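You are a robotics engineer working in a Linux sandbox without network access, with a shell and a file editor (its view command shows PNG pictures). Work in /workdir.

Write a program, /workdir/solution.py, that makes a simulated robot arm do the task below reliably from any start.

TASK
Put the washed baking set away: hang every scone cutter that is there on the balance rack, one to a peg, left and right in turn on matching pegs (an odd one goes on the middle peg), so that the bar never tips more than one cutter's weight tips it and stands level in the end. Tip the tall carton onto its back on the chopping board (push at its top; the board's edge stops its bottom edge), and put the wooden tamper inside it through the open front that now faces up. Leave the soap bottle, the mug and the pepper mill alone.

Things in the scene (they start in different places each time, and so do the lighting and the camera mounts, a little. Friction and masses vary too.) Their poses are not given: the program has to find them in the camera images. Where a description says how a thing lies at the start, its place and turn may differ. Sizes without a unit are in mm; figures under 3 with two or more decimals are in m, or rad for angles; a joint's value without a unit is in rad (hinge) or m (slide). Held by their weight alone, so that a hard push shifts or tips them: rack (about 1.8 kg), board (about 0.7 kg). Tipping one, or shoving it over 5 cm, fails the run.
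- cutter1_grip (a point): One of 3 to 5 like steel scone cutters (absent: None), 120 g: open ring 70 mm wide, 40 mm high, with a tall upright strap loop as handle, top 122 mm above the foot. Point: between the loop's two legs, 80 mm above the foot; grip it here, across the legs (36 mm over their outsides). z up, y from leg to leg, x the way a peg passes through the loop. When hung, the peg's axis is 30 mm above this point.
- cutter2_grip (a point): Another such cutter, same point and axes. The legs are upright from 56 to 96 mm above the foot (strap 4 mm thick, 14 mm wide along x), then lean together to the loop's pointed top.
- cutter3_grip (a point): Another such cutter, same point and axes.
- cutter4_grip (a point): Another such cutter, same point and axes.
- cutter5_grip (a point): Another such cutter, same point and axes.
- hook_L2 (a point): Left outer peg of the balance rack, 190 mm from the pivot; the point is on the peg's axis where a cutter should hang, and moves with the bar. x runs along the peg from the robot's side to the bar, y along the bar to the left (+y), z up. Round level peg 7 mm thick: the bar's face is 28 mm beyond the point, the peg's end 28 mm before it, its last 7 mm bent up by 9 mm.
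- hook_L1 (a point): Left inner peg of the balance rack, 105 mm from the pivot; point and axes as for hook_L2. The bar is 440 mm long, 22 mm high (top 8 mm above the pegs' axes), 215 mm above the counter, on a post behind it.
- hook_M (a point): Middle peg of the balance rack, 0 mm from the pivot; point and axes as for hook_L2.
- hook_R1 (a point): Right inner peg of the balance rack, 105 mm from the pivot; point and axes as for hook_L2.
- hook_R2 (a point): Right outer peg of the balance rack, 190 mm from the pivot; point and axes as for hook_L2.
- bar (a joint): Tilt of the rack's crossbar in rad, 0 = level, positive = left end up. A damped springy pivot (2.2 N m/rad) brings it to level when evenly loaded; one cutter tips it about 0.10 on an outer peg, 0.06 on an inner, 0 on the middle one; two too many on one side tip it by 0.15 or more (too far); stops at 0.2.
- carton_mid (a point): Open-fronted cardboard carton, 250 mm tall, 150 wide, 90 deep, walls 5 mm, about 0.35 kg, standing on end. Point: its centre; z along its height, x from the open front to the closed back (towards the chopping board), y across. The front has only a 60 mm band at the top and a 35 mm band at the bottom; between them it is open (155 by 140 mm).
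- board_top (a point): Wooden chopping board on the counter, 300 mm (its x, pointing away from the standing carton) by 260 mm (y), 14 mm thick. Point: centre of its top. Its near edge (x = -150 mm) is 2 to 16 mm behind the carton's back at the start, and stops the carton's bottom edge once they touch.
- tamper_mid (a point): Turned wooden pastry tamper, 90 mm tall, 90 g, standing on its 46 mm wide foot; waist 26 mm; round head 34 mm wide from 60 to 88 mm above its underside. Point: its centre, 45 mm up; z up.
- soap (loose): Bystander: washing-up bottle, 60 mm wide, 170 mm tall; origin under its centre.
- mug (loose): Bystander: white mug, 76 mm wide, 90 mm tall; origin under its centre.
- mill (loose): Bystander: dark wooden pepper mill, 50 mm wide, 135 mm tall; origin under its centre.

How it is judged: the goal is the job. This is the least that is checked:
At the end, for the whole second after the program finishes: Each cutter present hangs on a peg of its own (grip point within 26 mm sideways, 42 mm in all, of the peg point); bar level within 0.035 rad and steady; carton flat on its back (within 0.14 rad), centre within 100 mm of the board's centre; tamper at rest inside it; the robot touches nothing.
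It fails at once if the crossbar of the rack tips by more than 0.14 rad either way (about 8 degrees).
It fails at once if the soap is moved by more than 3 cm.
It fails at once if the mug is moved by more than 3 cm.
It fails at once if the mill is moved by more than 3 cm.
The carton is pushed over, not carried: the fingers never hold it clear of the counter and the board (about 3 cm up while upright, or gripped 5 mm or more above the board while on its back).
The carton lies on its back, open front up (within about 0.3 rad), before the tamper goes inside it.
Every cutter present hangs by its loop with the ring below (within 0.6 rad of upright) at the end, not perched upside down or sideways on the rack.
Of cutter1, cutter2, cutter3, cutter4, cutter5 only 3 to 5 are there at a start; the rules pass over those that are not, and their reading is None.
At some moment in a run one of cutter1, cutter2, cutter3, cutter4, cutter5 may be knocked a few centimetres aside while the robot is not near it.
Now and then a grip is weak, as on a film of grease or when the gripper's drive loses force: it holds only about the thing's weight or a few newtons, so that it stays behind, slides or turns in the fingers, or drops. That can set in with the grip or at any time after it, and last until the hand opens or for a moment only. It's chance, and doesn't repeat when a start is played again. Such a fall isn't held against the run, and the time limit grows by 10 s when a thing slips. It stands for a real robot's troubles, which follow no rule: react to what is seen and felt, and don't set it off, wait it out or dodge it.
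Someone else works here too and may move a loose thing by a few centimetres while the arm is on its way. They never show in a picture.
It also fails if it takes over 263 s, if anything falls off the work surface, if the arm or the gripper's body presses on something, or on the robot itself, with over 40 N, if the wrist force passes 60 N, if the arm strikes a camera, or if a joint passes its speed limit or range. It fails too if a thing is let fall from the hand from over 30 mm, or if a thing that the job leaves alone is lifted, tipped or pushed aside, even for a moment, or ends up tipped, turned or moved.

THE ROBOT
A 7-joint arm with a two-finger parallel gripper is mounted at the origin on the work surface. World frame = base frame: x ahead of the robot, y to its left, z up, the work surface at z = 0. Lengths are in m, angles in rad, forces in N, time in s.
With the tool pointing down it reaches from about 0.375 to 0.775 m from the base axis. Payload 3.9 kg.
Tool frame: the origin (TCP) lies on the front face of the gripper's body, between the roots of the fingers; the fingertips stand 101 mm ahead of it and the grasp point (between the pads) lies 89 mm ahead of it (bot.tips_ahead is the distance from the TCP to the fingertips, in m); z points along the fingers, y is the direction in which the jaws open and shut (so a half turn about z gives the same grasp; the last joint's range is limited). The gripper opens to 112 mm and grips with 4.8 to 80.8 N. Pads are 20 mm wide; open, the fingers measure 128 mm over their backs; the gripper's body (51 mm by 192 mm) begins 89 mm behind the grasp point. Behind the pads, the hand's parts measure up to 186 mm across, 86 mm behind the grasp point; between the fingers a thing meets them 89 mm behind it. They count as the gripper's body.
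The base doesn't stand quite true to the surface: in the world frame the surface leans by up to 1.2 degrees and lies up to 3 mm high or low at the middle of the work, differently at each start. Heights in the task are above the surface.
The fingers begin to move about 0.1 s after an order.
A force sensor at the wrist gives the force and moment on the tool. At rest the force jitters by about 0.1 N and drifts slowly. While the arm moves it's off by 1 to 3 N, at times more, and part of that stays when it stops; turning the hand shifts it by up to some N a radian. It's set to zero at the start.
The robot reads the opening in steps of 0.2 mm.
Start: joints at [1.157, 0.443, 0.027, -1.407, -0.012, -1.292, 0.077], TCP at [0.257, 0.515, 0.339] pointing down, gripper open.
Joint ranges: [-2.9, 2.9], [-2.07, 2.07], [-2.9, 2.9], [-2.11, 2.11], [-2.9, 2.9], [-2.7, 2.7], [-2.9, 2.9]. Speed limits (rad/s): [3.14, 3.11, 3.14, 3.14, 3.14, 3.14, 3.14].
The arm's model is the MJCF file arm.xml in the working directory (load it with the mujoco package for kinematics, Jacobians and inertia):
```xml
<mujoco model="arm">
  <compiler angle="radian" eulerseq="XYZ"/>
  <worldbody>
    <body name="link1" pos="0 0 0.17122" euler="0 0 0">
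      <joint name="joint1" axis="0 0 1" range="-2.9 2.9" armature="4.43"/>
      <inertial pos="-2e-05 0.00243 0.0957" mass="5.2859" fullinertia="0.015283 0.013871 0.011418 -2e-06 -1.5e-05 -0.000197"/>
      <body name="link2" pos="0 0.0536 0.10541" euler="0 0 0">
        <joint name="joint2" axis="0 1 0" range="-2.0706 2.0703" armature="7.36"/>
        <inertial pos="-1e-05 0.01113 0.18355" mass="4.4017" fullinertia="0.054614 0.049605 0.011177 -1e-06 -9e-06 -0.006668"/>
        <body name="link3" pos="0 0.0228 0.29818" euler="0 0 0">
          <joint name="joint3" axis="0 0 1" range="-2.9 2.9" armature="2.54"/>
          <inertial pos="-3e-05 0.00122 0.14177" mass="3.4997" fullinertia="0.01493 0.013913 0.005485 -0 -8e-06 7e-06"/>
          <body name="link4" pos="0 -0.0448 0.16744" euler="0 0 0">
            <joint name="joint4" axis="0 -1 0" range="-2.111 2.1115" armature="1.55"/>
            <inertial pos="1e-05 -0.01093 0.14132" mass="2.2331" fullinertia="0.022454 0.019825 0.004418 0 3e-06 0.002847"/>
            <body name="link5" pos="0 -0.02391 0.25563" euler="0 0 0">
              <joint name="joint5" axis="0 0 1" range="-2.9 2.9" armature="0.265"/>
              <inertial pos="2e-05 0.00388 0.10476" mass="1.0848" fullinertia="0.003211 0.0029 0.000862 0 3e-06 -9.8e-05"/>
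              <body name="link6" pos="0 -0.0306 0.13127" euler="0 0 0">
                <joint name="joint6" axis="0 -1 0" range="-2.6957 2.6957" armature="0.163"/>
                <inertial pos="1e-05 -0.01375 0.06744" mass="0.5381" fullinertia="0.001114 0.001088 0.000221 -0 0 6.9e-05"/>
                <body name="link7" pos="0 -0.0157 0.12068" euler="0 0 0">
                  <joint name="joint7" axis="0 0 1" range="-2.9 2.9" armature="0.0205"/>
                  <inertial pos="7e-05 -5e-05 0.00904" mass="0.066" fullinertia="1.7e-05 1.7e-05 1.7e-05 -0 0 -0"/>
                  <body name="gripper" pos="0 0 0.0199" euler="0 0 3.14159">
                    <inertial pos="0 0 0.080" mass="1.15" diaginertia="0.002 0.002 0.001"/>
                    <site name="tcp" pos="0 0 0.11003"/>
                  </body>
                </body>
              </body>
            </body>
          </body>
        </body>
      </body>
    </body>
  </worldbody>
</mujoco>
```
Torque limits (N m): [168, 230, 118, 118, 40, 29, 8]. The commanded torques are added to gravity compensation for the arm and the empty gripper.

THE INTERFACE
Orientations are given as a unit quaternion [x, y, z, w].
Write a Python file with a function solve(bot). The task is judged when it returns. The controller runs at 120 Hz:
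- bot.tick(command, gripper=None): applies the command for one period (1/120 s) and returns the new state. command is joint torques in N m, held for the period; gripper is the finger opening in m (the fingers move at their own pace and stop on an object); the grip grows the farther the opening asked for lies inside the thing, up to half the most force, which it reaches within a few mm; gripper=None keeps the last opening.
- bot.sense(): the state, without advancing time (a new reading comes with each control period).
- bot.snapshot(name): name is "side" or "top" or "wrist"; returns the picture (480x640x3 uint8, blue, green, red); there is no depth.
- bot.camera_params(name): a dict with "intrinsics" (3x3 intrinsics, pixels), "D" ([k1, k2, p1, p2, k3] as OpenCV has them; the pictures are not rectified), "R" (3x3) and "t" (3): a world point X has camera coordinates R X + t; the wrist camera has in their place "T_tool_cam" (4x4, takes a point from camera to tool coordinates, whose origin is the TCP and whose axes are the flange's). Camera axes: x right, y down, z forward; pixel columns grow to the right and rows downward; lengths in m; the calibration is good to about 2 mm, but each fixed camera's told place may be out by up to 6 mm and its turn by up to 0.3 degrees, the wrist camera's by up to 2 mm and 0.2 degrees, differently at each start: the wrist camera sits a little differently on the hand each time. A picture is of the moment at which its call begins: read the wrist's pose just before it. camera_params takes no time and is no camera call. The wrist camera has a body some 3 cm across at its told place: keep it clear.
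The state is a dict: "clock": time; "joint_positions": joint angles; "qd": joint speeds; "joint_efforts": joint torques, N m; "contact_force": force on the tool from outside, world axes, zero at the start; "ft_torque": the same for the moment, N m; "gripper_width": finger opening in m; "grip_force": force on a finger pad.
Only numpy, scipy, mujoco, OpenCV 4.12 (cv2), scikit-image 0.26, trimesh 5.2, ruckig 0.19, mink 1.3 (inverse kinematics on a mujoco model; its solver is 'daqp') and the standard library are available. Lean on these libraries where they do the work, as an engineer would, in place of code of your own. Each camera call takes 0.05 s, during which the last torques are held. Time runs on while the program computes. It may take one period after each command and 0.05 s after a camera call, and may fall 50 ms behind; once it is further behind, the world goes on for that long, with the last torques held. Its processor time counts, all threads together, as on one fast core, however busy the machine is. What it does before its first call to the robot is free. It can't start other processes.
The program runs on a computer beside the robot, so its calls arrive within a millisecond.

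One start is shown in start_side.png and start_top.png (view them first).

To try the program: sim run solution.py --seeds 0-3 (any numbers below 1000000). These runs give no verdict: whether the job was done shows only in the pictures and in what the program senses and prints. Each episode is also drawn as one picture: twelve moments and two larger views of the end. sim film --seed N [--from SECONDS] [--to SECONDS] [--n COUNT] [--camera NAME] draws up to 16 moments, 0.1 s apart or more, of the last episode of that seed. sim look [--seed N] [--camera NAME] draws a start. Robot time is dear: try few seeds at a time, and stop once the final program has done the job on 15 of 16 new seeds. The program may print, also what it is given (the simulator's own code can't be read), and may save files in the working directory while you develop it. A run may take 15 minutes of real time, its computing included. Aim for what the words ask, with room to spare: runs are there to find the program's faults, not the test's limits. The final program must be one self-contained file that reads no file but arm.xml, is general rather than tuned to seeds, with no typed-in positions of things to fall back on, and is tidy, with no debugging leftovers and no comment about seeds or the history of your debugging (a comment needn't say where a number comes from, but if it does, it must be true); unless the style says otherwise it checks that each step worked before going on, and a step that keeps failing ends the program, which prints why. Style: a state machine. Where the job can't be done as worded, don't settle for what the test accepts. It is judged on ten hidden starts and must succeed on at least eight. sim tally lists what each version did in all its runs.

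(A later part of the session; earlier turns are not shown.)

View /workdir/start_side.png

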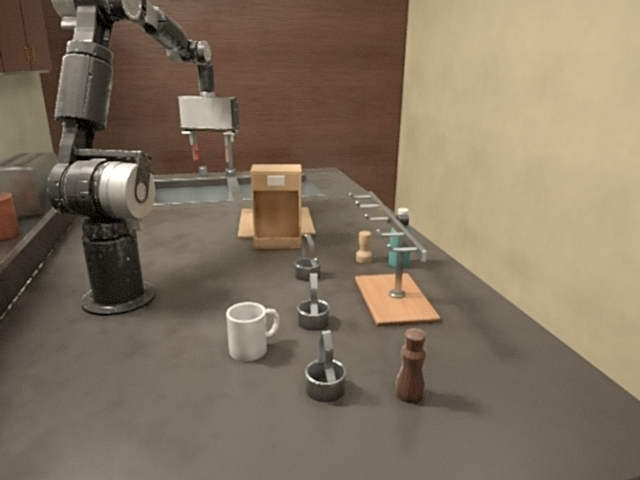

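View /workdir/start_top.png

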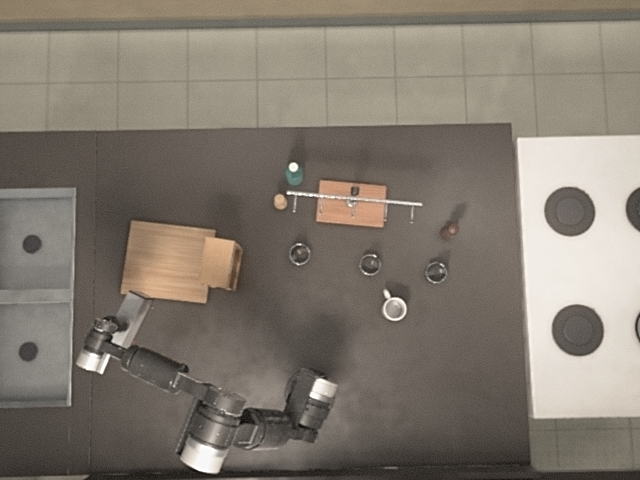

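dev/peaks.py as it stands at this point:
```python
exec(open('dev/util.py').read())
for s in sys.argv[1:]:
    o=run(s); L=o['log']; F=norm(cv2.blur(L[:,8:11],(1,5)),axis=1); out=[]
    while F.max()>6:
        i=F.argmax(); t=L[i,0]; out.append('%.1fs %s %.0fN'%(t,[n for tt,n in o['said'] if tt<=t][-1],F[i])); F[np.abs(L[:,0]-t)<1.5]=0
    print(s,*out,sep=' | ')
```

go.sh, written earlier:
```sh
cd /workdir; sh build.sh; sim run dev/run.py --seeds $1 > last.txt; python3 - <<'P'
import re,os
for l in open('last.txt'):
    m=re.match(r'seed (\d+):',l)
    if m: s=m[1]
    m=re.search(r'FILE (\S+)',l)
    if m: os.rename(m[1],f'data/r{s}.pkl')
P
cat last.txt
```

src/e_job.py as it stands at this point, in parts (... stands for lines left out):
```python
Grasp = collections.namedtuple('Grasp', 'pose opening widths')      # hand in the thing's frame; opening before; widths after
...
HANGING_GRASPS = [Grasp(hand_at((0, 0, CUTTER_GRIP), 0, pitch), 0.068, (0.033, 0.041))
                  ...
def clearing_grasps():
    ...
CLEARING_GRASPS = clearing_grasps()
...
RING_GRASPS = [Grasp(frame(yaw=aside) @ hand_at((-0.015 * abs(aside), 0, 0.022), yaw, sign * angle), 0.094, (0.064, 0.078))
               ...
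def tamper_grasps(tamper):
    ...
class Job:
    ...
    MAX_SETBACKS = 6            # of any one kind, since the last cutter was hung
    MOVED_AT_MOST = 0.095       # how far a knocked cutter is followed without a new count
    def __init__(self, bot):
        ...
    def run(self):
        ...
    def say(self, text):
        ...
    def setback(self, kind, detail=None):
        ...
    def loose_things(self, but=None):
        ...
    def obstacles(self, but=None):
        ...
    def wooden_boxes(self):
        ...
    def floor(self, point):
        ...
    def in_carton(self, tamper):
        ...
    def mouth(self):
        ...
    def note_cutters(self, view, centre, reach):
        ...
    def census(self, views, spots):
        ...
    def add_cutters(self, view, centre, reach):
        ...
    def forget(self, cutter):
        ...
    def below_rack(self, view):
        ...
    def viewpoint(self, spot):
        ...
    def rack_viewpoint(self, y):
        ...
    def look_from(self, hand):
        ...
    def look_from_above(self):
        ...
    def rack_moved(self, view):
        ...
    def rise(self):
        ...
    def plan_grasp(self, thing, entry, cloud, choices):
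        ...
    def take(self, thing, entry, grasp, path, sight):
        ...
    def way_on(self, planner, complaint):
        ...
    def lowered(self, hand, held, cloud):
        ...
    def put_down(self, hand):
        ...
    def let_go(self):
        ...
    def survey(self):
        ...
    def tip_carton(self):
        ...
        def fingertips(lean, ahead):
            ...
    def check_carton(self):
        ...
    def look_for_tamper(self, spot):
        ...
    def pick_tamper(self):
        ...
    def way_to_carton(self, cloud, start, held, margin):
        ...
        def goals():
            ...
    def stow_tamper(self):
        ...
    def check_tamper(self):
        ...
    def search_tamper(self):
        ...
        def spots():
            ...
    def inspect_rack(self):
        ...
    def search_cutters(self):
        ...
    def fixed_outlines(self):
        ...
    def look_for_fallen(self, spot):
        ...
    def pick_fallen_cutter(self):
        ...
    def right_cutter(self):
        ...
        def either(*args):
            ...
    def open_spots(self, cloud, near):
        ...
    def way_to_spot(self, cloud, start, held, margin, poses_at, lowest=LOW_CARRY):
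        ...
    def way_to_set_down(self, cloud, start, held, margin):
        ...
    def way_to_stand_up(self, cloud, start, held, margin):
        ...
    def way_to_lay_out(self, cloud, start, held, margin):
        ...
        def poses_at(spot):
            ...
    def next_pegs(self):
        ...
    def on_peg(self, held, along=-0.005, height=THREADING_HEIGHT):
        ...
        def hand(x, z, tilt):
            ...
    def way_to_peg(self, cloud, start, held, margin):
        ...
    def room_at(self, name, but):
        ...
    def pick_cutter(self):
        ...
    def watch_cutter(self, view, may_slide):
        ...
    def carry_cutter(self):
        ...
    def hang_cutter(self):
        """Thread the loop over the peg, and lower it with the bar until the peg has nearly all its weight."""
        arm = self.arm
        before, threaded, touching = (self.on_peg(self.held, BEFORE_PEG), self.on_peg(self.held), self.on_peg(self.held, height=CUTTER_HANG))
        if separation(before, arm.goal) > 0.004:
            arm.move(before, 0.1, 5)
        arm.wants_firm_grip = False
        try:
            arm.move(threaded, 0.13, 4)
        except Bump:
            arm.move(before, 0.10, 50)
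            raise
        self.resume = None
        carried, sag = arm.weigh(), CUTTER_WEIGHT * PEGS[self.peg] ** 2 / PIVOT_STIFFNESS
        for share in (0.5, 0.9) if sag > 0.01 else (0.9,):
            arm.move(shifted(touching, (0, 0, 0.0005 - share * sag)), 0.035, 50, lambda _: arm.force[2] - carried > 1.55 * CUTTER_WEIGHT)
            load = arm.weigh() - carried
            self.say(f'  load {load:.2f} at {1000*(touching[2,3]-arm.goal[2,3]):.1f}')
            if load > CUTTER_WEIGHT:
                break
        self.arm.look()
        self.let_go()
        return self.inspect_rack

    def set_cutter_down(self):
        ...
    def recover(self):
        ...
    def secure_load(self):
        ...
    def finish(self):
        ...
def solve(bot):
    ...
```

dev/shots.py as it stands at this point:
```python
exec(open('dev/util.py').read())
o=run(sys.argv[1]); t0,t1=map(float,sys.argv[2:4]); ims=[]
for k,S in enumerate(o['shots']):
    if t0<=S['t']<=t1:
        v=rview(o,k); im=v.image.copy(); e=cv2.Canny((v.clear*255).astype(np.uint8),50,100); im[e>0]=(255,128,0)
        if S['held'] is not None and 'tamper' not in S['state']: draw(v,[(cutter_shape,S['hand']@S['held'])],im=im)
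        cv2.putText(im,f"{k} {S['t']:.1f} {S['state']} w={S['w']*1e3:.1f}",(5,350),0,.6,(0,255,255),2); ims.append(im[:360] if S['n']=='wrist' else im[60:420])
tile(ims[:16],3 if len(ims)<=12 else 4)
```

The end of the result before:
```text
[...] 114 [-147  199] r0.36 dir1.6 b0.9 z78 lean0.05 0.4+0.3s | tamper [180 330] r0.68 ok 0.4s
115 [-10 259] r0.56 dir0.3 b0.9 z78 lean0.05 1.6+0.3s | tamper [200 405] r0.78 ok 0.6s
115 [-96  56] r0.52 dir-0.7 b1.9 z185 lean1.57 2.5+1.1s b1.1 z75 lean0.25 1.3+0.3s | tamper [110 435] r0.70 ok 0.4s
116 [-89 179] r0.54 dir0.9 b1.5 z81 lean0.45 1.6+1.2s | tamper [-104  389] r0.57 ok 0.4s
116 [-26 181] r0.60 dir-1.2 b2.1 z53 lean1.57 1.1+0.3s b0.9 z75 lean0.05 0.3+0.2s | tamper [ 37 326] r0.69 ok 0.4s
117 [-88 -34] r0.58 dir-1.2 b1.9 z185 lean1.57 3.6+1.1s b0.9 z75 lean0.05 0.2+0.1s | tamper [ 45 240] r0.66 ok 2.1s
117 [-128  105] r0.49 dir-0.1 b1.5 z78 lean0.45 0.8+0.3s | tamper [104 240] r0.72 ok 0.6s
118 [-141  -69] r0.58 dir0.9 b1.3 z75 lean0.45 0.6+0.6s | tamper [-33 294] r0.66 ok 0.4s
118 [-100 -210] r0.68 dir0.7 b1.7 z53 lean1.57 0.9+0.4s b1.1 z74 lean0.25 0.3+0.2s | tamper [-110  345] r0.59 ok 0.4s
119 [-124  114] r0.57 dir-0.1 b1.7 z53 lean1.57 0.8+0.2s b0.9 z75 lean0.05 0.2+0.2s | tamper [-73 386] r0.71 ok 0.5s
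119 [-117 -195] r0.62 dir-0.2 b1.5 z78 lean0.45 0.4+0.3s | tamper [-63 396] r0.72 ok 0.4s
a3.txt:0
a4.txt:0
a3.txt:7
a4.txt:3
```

```bash
cd /workdir && python3 - <<'P'
def sub(f,a,b,n=1):
    s=open(f).read(); assert s.count(a)==n,(f,a,s.count(a)); open(f,'w').write(s.replace(a,b))
f='src/e_job.py'
sub(f,'''            load = arm.weigh() - carried
            self.say(f'  load {load:.2f} at {1000*(touching[2,3]-arm.goal[2,3]):.1f}')
            if load > CUTTER_WEIGHT:
                break
        self.arm.look()
''','''            if arm.weigh() - carried > CUTTER_WEIGHT:
                break
''')
P
sh go.sh 121,115,106,117; python3 dev/peaks.py 121 115 106 117
```

```text
seed 121: ran (101.07 s, 5.53 s of it while the program computed)
  peaks (forces smoothed over 0.04 s; joint_speed as a share of its limit): {'wrist_N': 10.08, 'joint_speed': 0.5}; upsets: ['rack was moved 15 mm at 33.9 s', 'cutter4 knocked at 54.8 s']
  printed:
       0.0 s  survey
       6.4 s    3 cutters
       6.4 s  tip_carton
      13.2 s  check_carton
      14.5 s    carton on its back, 63 mm from the middle of the board
      14.5 s  pick_tamper
      19.6 s  stow_tamper
      25.3 s  check_tamper
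      27.0 s  inspect_rack
      29.0 s    bar at -0.001 rad; hung: none; standing: 3
      29.0 s  pick_cutter
      35.0 s  set_cutter_down
      38.4 s  pick_cutter
      44.4 s  carry_cutter
      49.0 s    the rack has moved by 15 mm
      49.0 s  carry_cutter
      50.1 s  hang_cutter
      53.9 s  inspect_rack
      55.4 s    bar at -0.059 rad; hung: L1; standing: 2
      55.4 s  pick_cutter
      61.0 s  carry_cutter
      61.2 s    slip in carry_cutter (the grip went weak)
      61.2 s  recover
      61.2 s  secure_load
      63.3 s  pick_cutter
      68.6 s  carry_cutter
      72.9 s  hang_cutter
      76.7 s  inspect_rack
      78.3 s    bar at +0.000 rad; hung: L1 R1; standing: 1
      78.3 s  pick_cutter
      82.9 s  carry_cutter
      83.1 s    slip in carry_cutter (the grip went weak)
      83.1 s  recover
      83.1 s  secure_load
      85.3 s  pick_cutter
      90.7 s  carry_cutter
      93.3 s  hang_cutter
      96.9 s  inspect_rack
      98.4 s    bar at -0.000 rad; hung: L1 M R1; standing: 0
      98.4 s  finish
      99.7 s  done: 3 cutters hung, bar at -0.000 rad, tamper in the carton
    FILE data/r_45423.pkl
seed 115: ran (150.7 s, 7.01 s of it while the program computed)
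  peaks (forces smoothed over 0.04 s; joint_speed as a share of its limit): {'wrist_N': 12.06, 'joint_speed': 0.58}; upsets: ['cutter1 knocked at 32.0 s']
  printed:
       0.0 s  survey
       6.3 s    5 cutters
       6.3 s  tip_carton
      13.2 s  check_carton
      14.5 s    carton on its back, 59 mm from the middle of the board
      14.5 s  pick_tamper
      19.8 s  stow_tamper
      20.0 s    slip in stow_tamper (the grip went weak)
      20.0 s  recover
      20.0 s  secure_load
      21.8 s  pick_tamper
      26.9 s  stow_tamper
      32.9 s  check_tamper
      34.8 s  inspect_rack
      36.9 s    bar at +0.002 rad; hung: none; standing: 5
      36.9 s  pick_cutter
      44.2 s  set_cutter_down
      48.0 s  pick_cutter
      54.4 s  carry_cutter
      59.0 s  hang_cutter
      62.6 s  inspect_rack
      64.1 s    bar at -0.056 rad; hung: L1; standing: 4
      64.1 s  pick_cutter
      70.3 s  set_cutter_down
      73.9 s  pick_cutter
      79.7 s  carry_cutter
      82.6 s  hang_cutter
      86.2 s  inspect_rack
      87.8 s    bar at -0.003 rad; hung: L1 R1; standing: 3
      87.8 s  pick_cutter
      92.8 s  carry_cutter
      94.0 s    slip in carry_cutter (the grip went weak)
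      94.0 s  recover
      94.0 s  secure_load
      95.9 s  pick_cutter
     100.9 s  carry_cutter
     103.5 s  hang_cutter
     108.1 s  inspect_rack
     109.9 s    bar at -0.106 rad; hung: L1 L2 R1; standing: 2
     109.9 s  pick_cutter
     115.2 s  set_cutter_down
     120.7 s  pick_cutter
     126.8 s  carry_cutter
     129.4 s  hang_cutter
     133.8 s  inspect_rack
     135.4 s    bar at -0.013 rad; hung: L1 L2 R1 R2; standing: 1
     135.4 s  pick_cutter
     140.2 s  carry_cutter
     142.9 s  hang_cutter
     146.5 s  inspect_rack
     148.0 s    bar at -0.013 rad; hung: L1 L2 M R1 R2; standing: 0
     148.0 s  finish
     149.3 s  done: 5 cutters hung, bar at -0.013 rad, tamper in the carton
    FILE data/r_27453.pkl
seed 106: ran (132.92 s, 5.16 s of it while the program computed)
  peaks (forces smoothed over 0.04 s; joint_speed as a share of its limit): {'wrist_N': 7.28, 'joint_speed': 0.58}; upsets: ['cutter2 knocked at 42.2 s']
  printed:
       0.0 s  survey
       6.3 s    5 cutters
       6.3 s  tip_carton
      13.1 s  check_carton
      14.4 s    carton on its back, 62 mm from the middle of the board
      14.4 s  pick_tamper
      19.9 s  stow_tamper
      26.0 s  check_tamper
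      28.0 s  inspect_rack
      29.7 s    bar at +0.004 rad; hung: none; standing: 5
      29.7 s  pick_cutter
      36.7 s  set_cutter_down
      41.0 s  pick_cutter
      43.8 s    the rack has moved by 10 mm
      47.3 s  carry_cutter
      51.7 s  hang_cutter
      55.4 s  inspect_rack
      57.0 s    bar at -0.052 rad; hung: L1; standing: 4
      57.0 s  pick_cutter
      63.2 s  set_cutter_down
      67.5 s  pick_cutter
      73.4 s  carry_cutter
      75.9 s  hang_cutter
      79.6 s  inspect_rack
      81.2 s    bar at +0.004 rad; hung: L1 R1; standing: 3
      81.2 s  pick_cutter
      86.4 s  carry_cutter
      88.9 s  hang_cutter
      93.6 s  inspect_rack
      95.3 s    bar at -0.088 rad; hung: L1 L2 R1; standing: 2
      95.3 s  pick_cutter
      99.9 s  carry_cutter
     103.3 s  hang_cutter
     107.6 s  inspect_rack
     109.3 s    bar at +0.012 rad; hung: L1 L2 R1 R2; standing: 1
     109.3 s  pick_cutter
     114.0 s  carry_cutter
     116.9 s  hang_cutter
     120.6 s  inspect_rack
     122.1 s    bar at +0.012 rad; hung: L1 L2 M R1 R2; standing: 1
     122.1 s  search_cutters
     122.1 s    searching for cutters
     128.8 s  inspect_rack
     130.2 s    bar at +0.012 rad; hung: L1 L2 M R1 R2; standing: 0
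     130.2 s  finish
     131.6 s  done: 5 cutters hung, bar at +0.012 rad, tamper in the carton
    FILE data/r_17195.pkl
seed 117: ran (144.37 s, 7.33 s of it while the program computed)
  peaks (forces smoothed over 0.04 s; joint_speed as a share of its limit): {'wrist_N': 21.54, 'joint_speed': 0.6}; upsets: ['cutter1 was moved 29 mm at 20.4 s', 'cutter1 knocked at 46.5 s']
  printed:
       0.0 s  survey
       8.1 s    5 cutters
       8.1 s  tip_carton
      14.6 s  check_carton
      15.9 s    carton on its back, 59 mm from the middle of the board
      15.9 s  pick_tamper
      23.0 s  stow_tamper
      30.0 s  check_tamper
      32.8 s  inspect_rack
      34.7 s    bar at -0.003 rad; hung: none; standing: 5
      34.7 s  pick_cutter
      39.4 s  carry_cutter
      42.0 s  hang_cutter
      45.5 s  inspect_rack
      47.0 s    bar at -0.058 rad; hung: none; standing: 4
      47.0 s  search_cutters
      47.0 s    searching for cutters
      66.3 s  inspect_rack
      70.4 s    bar at -0.057 rad; hung: L1; standing: 4
      70.4 s  pick_cutter
      75.2 s  carry_cutter
      75.5 s    slip in carry_cutter (the grip went weak)
      75.5 s  recover
      75.5 s  secure_load
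      77.3 s  pick_cutter
      82.4 s  carry_cutter
      86.7 s  hang_cutter
      90.2 s  inspect_rack
      91.7 s    bar at -0.004 rad; hung: L1 R1; standing: 3
      91.7 s  pick_cutter
      96.8 s  carry_cutter
      97.9 s    slip in carry_cutter (the grip went weak)
      97.9 s  recover
      97.9 s  secure_load
      99.5 s  pick_cutter
     104.8 s  carry_cutter
     107.9 s  hang_cutter
     112.2 s  inspect_rack
     113.9 s    bar at -0.103 rad; hung: L1 L2 R1; standing: 2
     113.9 s  pick_cutter
     118.8 s  carry_cutter
     122.4 s  hang_cutter
     126.9 s  inspect_rack
     128.7 s    bar at +0.003 rad; hung: L1 L2 R1 R2; standing: 1
     128.7 s  pick_cutter
     133.8 s  carry_cutter
     136.8 s  hang_cutter
     140.2 s  inspect_rack
     141.7 s    bar at +0.001 rad; hung: L1 L2 M R1 R2; standing: 0
     141.7 s  finish
     143.0 s  done: 5 cutters hung, bar at +0.001 rad, tamper in the carton
    FILE data/r_15954.pkl
seed 106 drawn, picture: /workdir/pics/film_30_106.png
seed 115 drawn, picture: /workdir/pics/film_30_115.png
seed 117 drawn, picture: /workdir/pics/film_30_117.png
seed 121 drawn, picture: /workdir/pics/film_30_121.png
4 run
121 | 24.2s stow_tamper 10N | 37.9s set_cutter_down 8N
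115 | 94.7s secure_load 13N | 72.5s set_cutter_down 12N | 119.3s set_cutter_down 12N | 31.7s stow_tamper 9N
106 | 66.0s set_cutter_down 9N | 33.3s pick_cutter 7N | 37.6s set_cutter_down 7N | 42.6s pick_cutter 7N | 122.7s search_cutters 6N | 40.6s set_cutter_down 6N
117 | 98.3s secure_load 22N | 28.8s stow_tamper 11N | 25.6s stow_tamper 11N | 30.6s check_tamper 9N | 23.1s stow_tamper 9N | 27.2s stow_tamper 9N | 21.5s pick_tamper 9N | 19.9s pick_tamper 9N | 60.3s search_cutters 8N | 105.9s carry_cutter 8N | 3.4s survey 8N | 139.0s hang_cutter 8N | 113.5s inspect_rack 8N | 134.8s carry_cutter 7N | 99.8s pick_cutter 7N | 71.0s pick_cutter 7N | 103.4s pick_cutter 7N | 91.3s inspect_rack 7N | 54.6s search_cutters 7N | 56.6s search_cutters 7N | 95.3s pick_cutter 7N | 129.6s pick_cutter 7N | 9.4s tip_carton 7N | 127.1s inspect_rack 7N | 141.3s inspect_rack 7N | 79.3s pick_cutter 7N | 101.8s pick_cutter 6N | 107.4s carry_cutter 6N | 42.2s hang_cutter 6N | 137.1s hang_cutter 6N | 33.9s inspect_rack 6N | 52.1s search_cutters 6N | 46.7s inspect_rack 6N | 115.6s pick_cutter 6N | 93.4s pick_cutter 6N | 5.5s survey 6N
```

```bash
cd /workdir && cat > dev/t14.py <<'P'
exec(open('dev/util.py').read())
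o=run(sys.argv[1]); t0,t1=map(float,sys.argv[2:4]); ims=[]
for k,S in enumerate(o['shots']):
    if t0<=S['t']<=t1 and S['n']=='wrist':
        v=rview(o,k); r=Rack(*S['rack']); im=draw(v,r.parts)
        sh=offsets(.02,.001); sc=r.support(v,sh)
        print(k,'%.1f'%S['t'],S['state'],'sees %.2f'%v.sees(apply(r.bar,corners(BAR).mean(0)+np.outer(np.linspace(-.22,.22,20),[0,1,0]))).mean(),'stay %.2f'%r.support(v).max(),[round(float(evidence([v],a,b)[0]),2) for a,b in r.parts],'best %.2f'%sc.max(),sh[sc.argmax()]*1e3,pr(r.T)[[0,1,3]],round(r.tilt,3))
        cv2.putText(im,f"{k} {S['t']:.1f} {S['state']}",(5,350),0,.6,(0,255,255),2); ims.append(im[:360])
tile(ims[:12],3,sys.argv[4])
P
python3 dev/t14.py 106 28 58 m.png; python3 dev/t14.py 121 28 56 m2.png; python3 dev/shots.py 117 41 48; cp m.png m3.png;python3 dev/t14.py 106 28 58 m.png >/dev/null
```

View /workdir/m.png

View /workdir/m2.png

View /workdir/m3.png

```text
11 29.7 inspect_rack sees 1.00 stay 1.29 [0.6, 0.65] best 1.29 [ 0. -1.  0.] [ 0.535  -0.2326 -0.2349] 0.0
12 31.3 pick_cutter sees 0.50 stay 1.11 [0.28, 0.36] best 1.15 [ 2. -3.  0.] [ 0.535  -0.2326 -0.2349] 0.004
13 34.4 pick_cutter sees 0.00 stay 0.21 [0.2, 0.0] best 0.26 [ 8. -2.  0.] [ 0.535  -0.2326 -0.2349] 0.004
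14 36.0 pick_cutter sees 0.00 stay 0.00 [0.0, 0.0] best 0.16 [ -7. -19.   0.] [ 0.535  -0.2326 -0.2349] 0.004
15 43.8 pick_cutter sees 0.25 stay 0.64 [0.3, 0.29] best 0.92 [ 8. -5.  0.] [ 0.535  -0.2326 -0.2349] 0.004
16 45.7 pick_cutter sees 0.00 stay 0.47 [0.43, 0.01] best 0.50 [ -3. -12.   0.] [ 0.5428 -0.2384 -0.2342] 0.004
17 46.8 pick_cutter sees 0.00 stay 0.19 [0.17, 0.0] best 0.25 [ -3. -14.   0.] [ 0.5428 -0.2384 -0.2342] 0.004
18 48.0 carry_cutter sees 0.00 stay 0.30 [0.27, 0.0] best 0.31 [1. 3. 0.] [ 0.5428 -0.2384 -0.2342] 0.004
19 51.7 carry_cutter sees 0.55 stay 1.06 [0.58, 0.44] best 1.07 [0. 3. 0.] [ 0.5428 -0.2384 -0.2342] 0.004
20 57.0 inspect_rack sees 1.00 stay 1.06 [0.61, 0.37] best 1.06 [0. 2. 0.] [ 0.5428 -0.2384 -0.2342] 0.004
11 29.0 inspect_rack sees 1.00 stay 1.53 [0.78, 0.74] best 1.53 [0. 0. 0.] [ 0.5009 -0.196   0.0162] 0.0
12 30.5 pick_cutter sees 0.55 stay 1.42 [0.72, 0.59] best 1.42 [1. 1. 0.] [ 0.5009 -0.196   0.0162] -0.001
13 32.8 pick_cutter sees 0.00 stay 0.68 [0.54, 0.0] best 0.70 [3. 2. 0.] [ 0.5009 -0.196   0.0162] -0.001
14 34.4 pick_cutter sees 0.00 stay 0.19 [0.09, 0.0] best 0.68 [13. 15.  0.] [ 0.5009 -0.196   0.0162] -0.001
15 40.4 pick_cutter sees 0.35 stay 0.37 [0.18, 0.05] best 1.25 [12. 12.  0.] [ 0.5009 -0.196   0.0162] -0.001
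16 42.3 pick_cutter sees 0.00 stay 0.15 [0.14, 0.0] best 0.54 [11. 13.  0.] [ 0.5009 -0.196   0.0162] -0.001
17 43.8 pick_cutter sees 0.00 stay 0.12 [0.07, 0.0] best 0.41 [11. 10.  0.] [ 0.5009 -0.196   0.0162] -0.001
18 45.0 carry_cutter sees 0.00 stay 0.13 [0.09, 0.0] best 0.47 [11. 12.  0.] [ 0.5009 -0.196   0.0162] -0.001
19 49.0 carry_cutter sees 0.60 stay 0.63 [0.4, 0.07] best 1.31 [10. 11.  0.] [ 0.5009 -0.196   0.0162] -0.001
20 49.4 carry_cutter sees 0.60 stay 1.32 [0.61, 0.71] best 1.32 [0. 0. 0.] [ 0.5113 -0.185   0.0159] -0.001
21 50.1 carry_cutter sees 0.60 stay 1.32 [0.64, 0.68] best 1.32 [0. 0. 0.] [ 0.5113 -0.185   0.0159] -0.001
22 55.4 inspect_rack sees 1.00 stay 1.12 [0.69, 0.4] best 1.12 [-1. -1.  0.] [ 0.5113 -0.185   0.0159] -0.001
```

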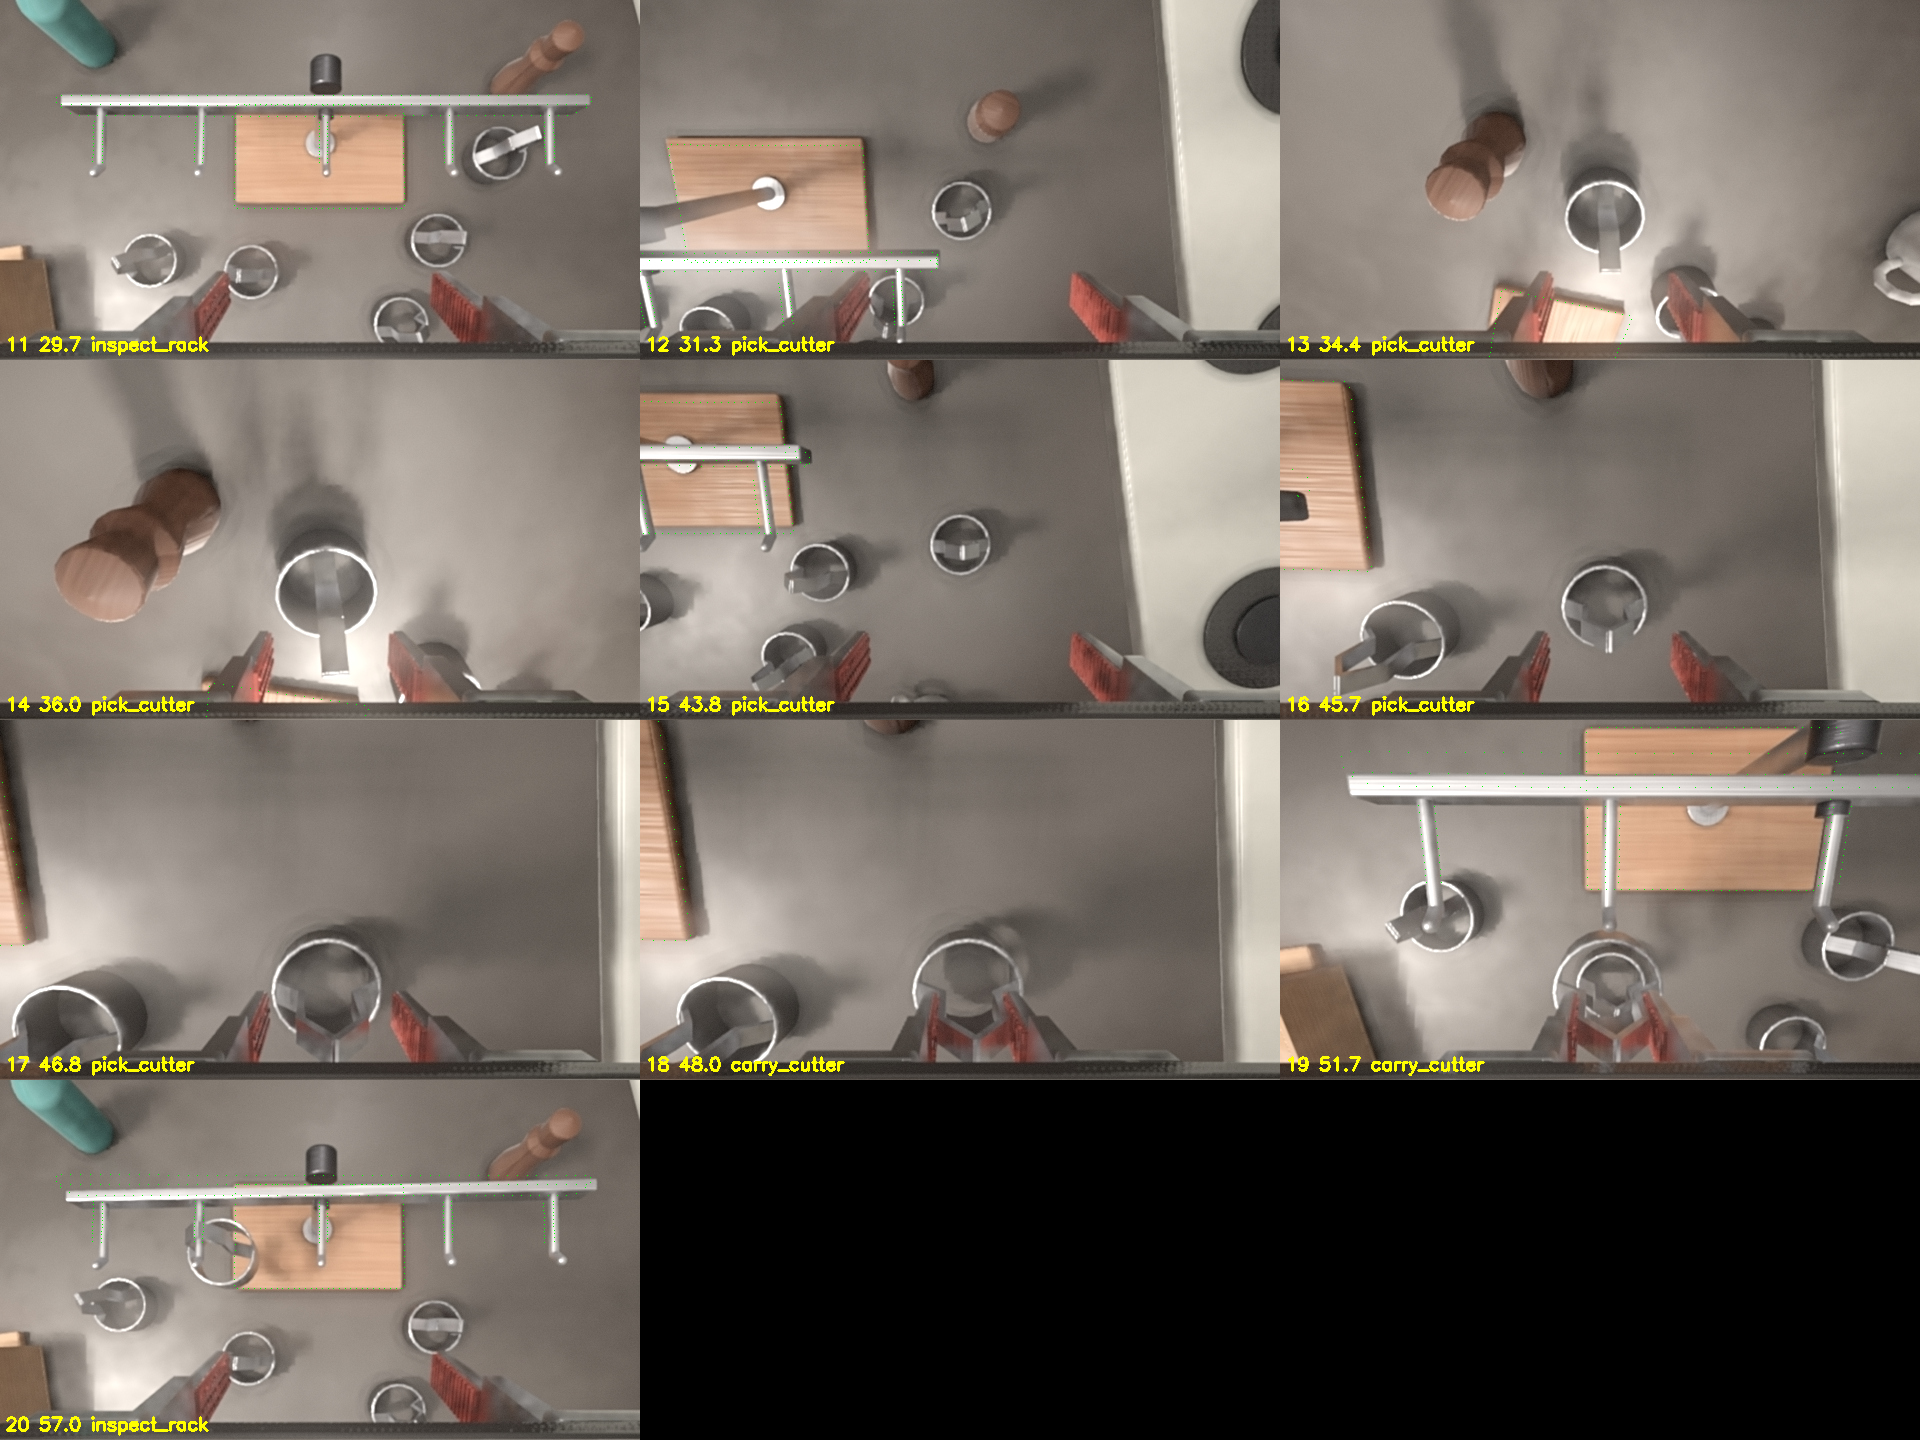

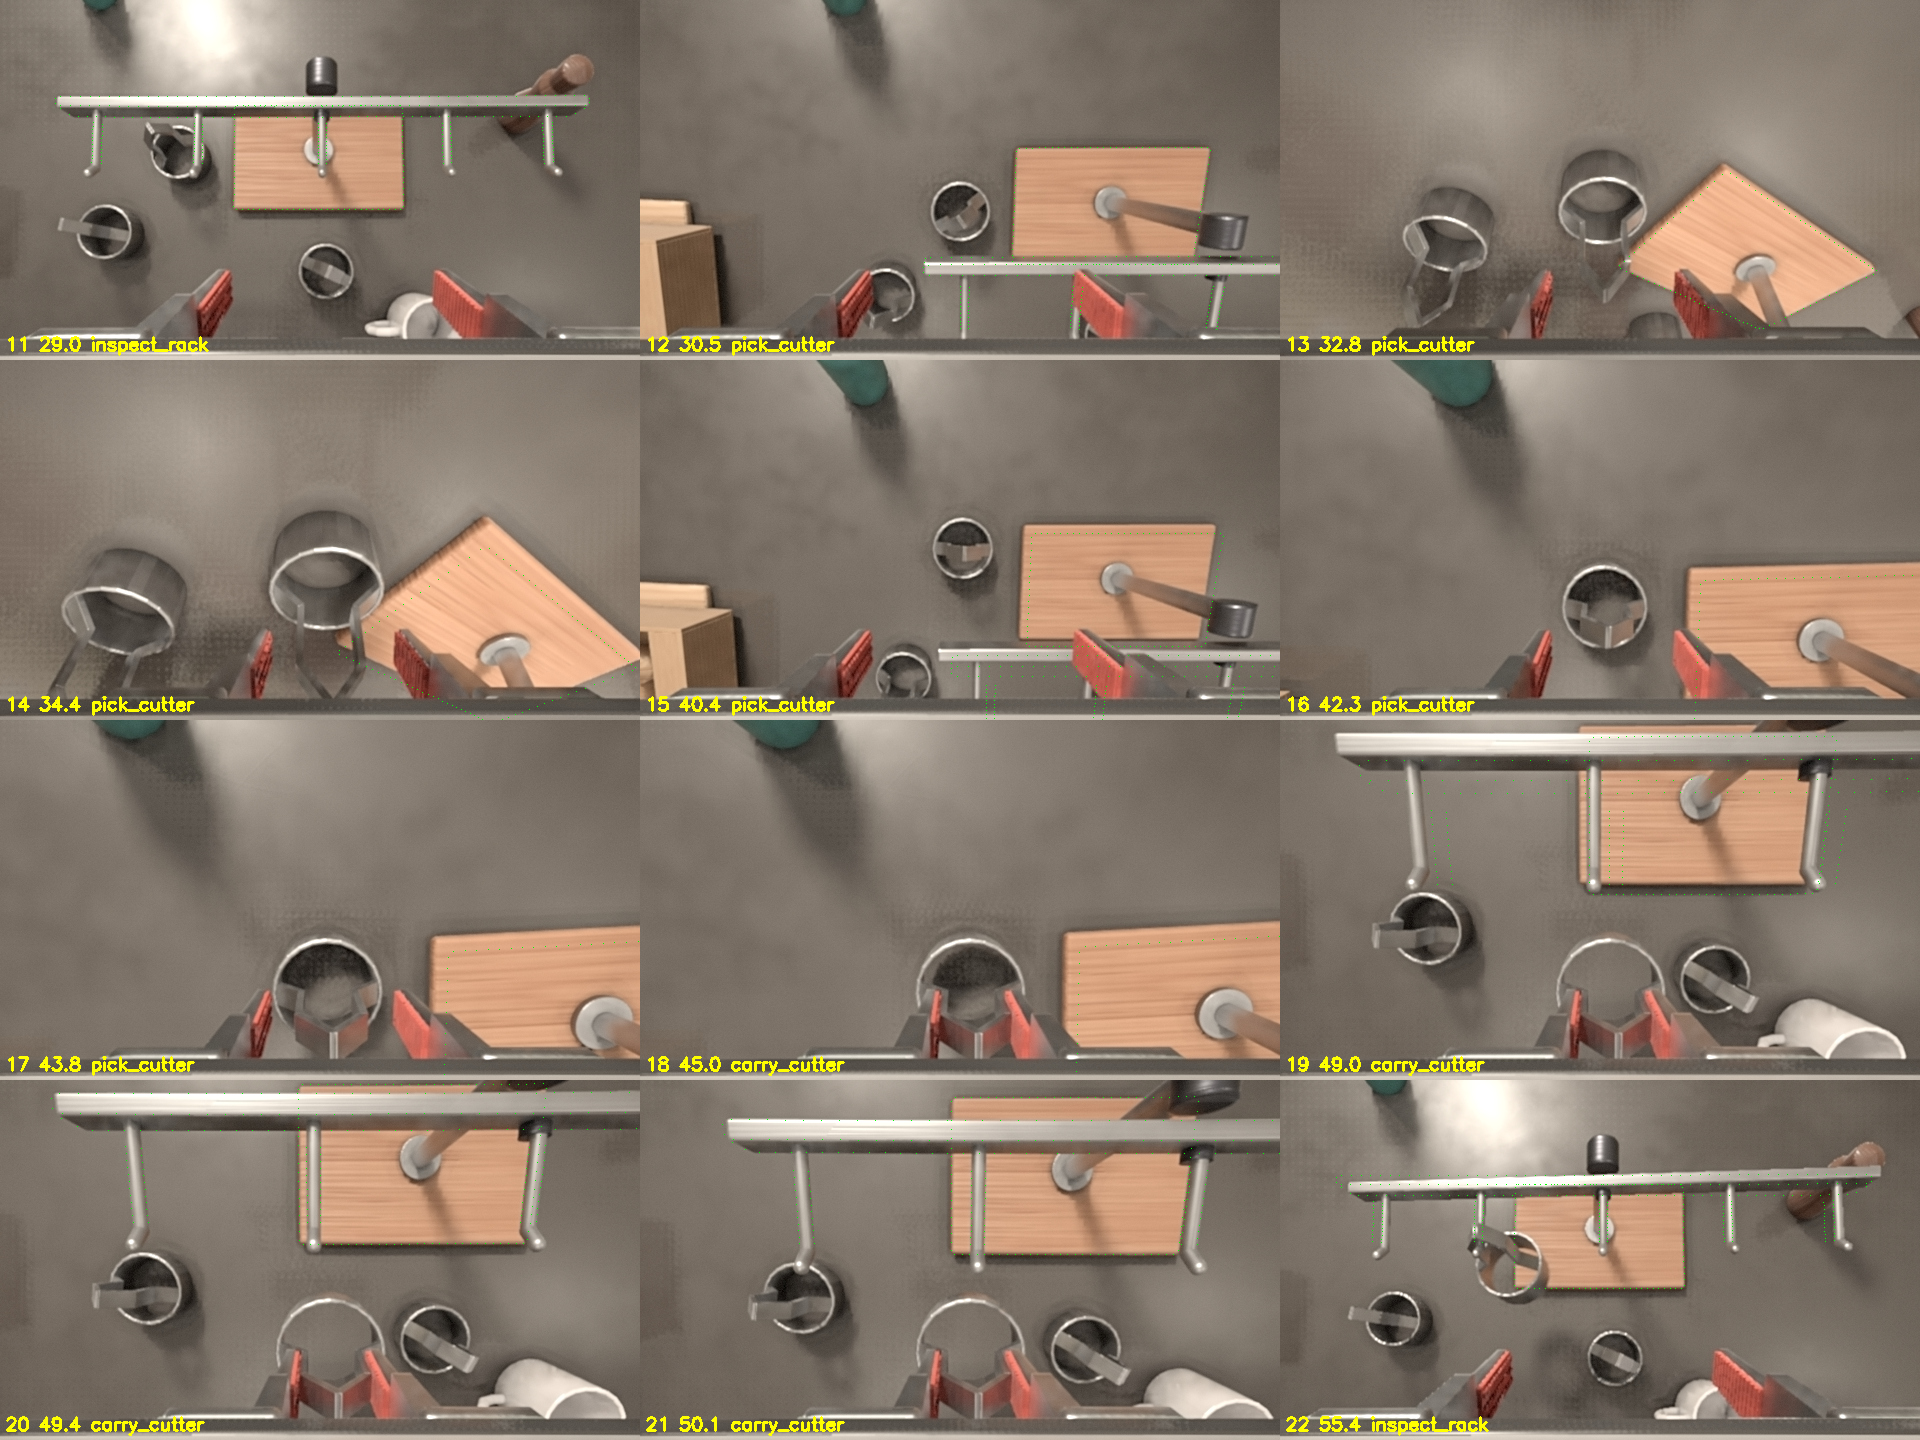

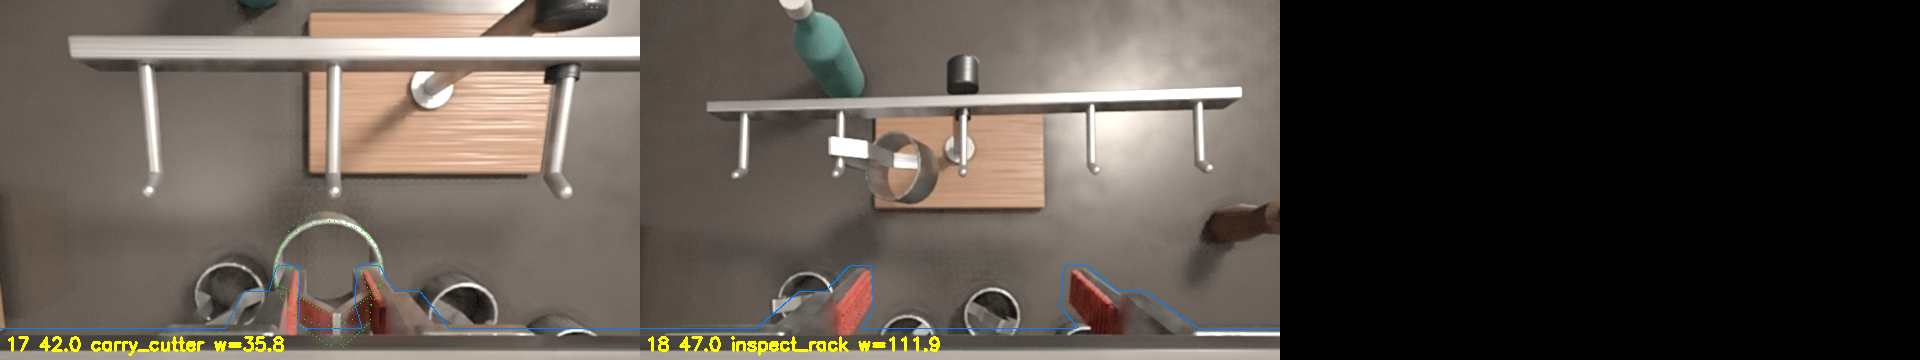

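```bash
cd /workdir && cat > dev/t15.py <<'P'
exec(open('dev/util.py').read())
ims=[]
for s in sys.argv[1:]:
    o=run(s); S=o['shots']; ks=[k for k,x in enumerate(S) if x['n']=='wrist' and x['t']<min([t for t,n in o['said'] if n=='hang_cutter']+[99])]
    ref=S[6]; V=[]
    for k in ks:
        v=rview(o,k); v.T=inv(ref['counter'])@S[k]['counter']@v.T
        r=Rack(ref['rack'][0])
        if v.sees(apply(r.T,base_shape(0)[0][:,0])).mean()>.5 and not(s=='121' and S[k]['t']>33): V.append(v)
    sh=offsets(.008,.001,(-.004,-.002,0,.002,.004))
    b=search(V,base_shape,[r.T],sh); bar=search(V,bar_shape,[r.bar],sh)
    d=apply(inv(r.T),b[:3,3]); e=apply(inv(r.bar),bar[:3,3])
    r2=Rack(b@frame(pitch=(e-d)[0]/.215,roll=-(e-d)[1]/.215)).fitted(V,[.01,.01,.01,.02,.02,.02,0],(3,2,1.5))
    print(s,len(V),'counter',pr(ref['counter'])[2:]*1e3,'base',(d*1e3).round(1),'bar',(e*1e3).round(1),'fit',(pr(inv(r.T)@r2.T)*1e3).round(1),[round(float(evidence(V,a,T)[0]),2) for a,T in r.parts+r2.parts])
    ims.append(crop(V[1],r.parts[:1],apply(r.T,[0.02,0.06,0]),60,4))
tile(ims,5)
P
python3 dev/t15.py 106 121 115 117 112 113 130 111 120 5
```

View /workdir/m.png

```text
106 7 counter [10.56    0.0024 11.4216 13.5369] base [ 7.3 -0.3 -2. ] bar [ 1.4 -1.7 -2. ] fit [  8.8  -0.5  -2.9   2.5 -35.7   6.5] [0.49, 0.54, 0.6, 0.64]
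121 6 counter [ -4.485   -0.0008 -13.5373   9.1864] base [ 1. -0. -2.] bar [-0.  0.  0.] fit [ 0.3  0.2 -1.1 -0.2  1.  -0.5] [0.75, 0.64, 0.77, 0.64]
115 8 counter [ 1.6937  0.001  10.9415 -5.5929] base [1. 0. 2.] bar [-1. -1.  2.] fit [ 0.4 -0.5  1.3  1.5 -5.1  3.6] [0.72, 0.53, 0.74, 0.57]
117 11 counter [-7.0456  0.0024 -9.6467 14.407 ] base [-1.  0.  2.] bar [-1.  1.  2.] fit [-0.8  0.7  1.6 -0.8 -0.3 -2.7] [0.68, 0.49, 0.69, 0.5]
112 5 counter [-18.6872   0.1063 -30.7863  -8.6302] base [ 0. -0.  0.] bar [ 0. -0.  0.] fit [-0.3 -0.1 -0.4 -0.1  2.2 -0.8] [0.76, 0.75, 0.76, 0.75]
113 8 counter [-0.2685 -0.0022 -8.001   5.6516] base [-1.   0.1 -2. ] bar [0. 0. 0.] fit [-0.2  0.1 -0.   0.2  0.7  1.7] [0.68, 0.58, 0.69, 0.58]
130 9 counter [ 5.0264  0.0003  3.2493 10.1696] base [ 3.  1. -2.] bar [-0.  0.  0.] fit [  4.    0.1   0.1   0.  -19.5  -0.3] [0.65, 0.55, 0.68, 0.56]
111 6 counter [-2.6249 -0.0049  1.3658 -7.6906] base [ 0.3 -2.   4. ] bar [-1.8 -1.3  4. ] fit [  0.2  -1.3   5.7  -0.5 -13.5  -1.7] [0.63, 0.53, 0.67, 0.6]
120 15 counter [ -3.9606  -0.0011   0.5167 -10.5681] base [-1. -1.  0.] bar [0. 0. 0.] fit [-0.6 -0.2 -0.   0.6  2.1 -0.2] [0.72, 0.46, 0.73, 0.47]
5 7 counter [-1.0093 -0.0239 -1.1745 19.4037] base [ 1.   0.1 -2. ] bar [ 0. -0.  0.] fit [ 1.   0.4 -0.5  0.1 -4.4 -0.6] [0.76, 0.5, 0.77, 0.49]
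```

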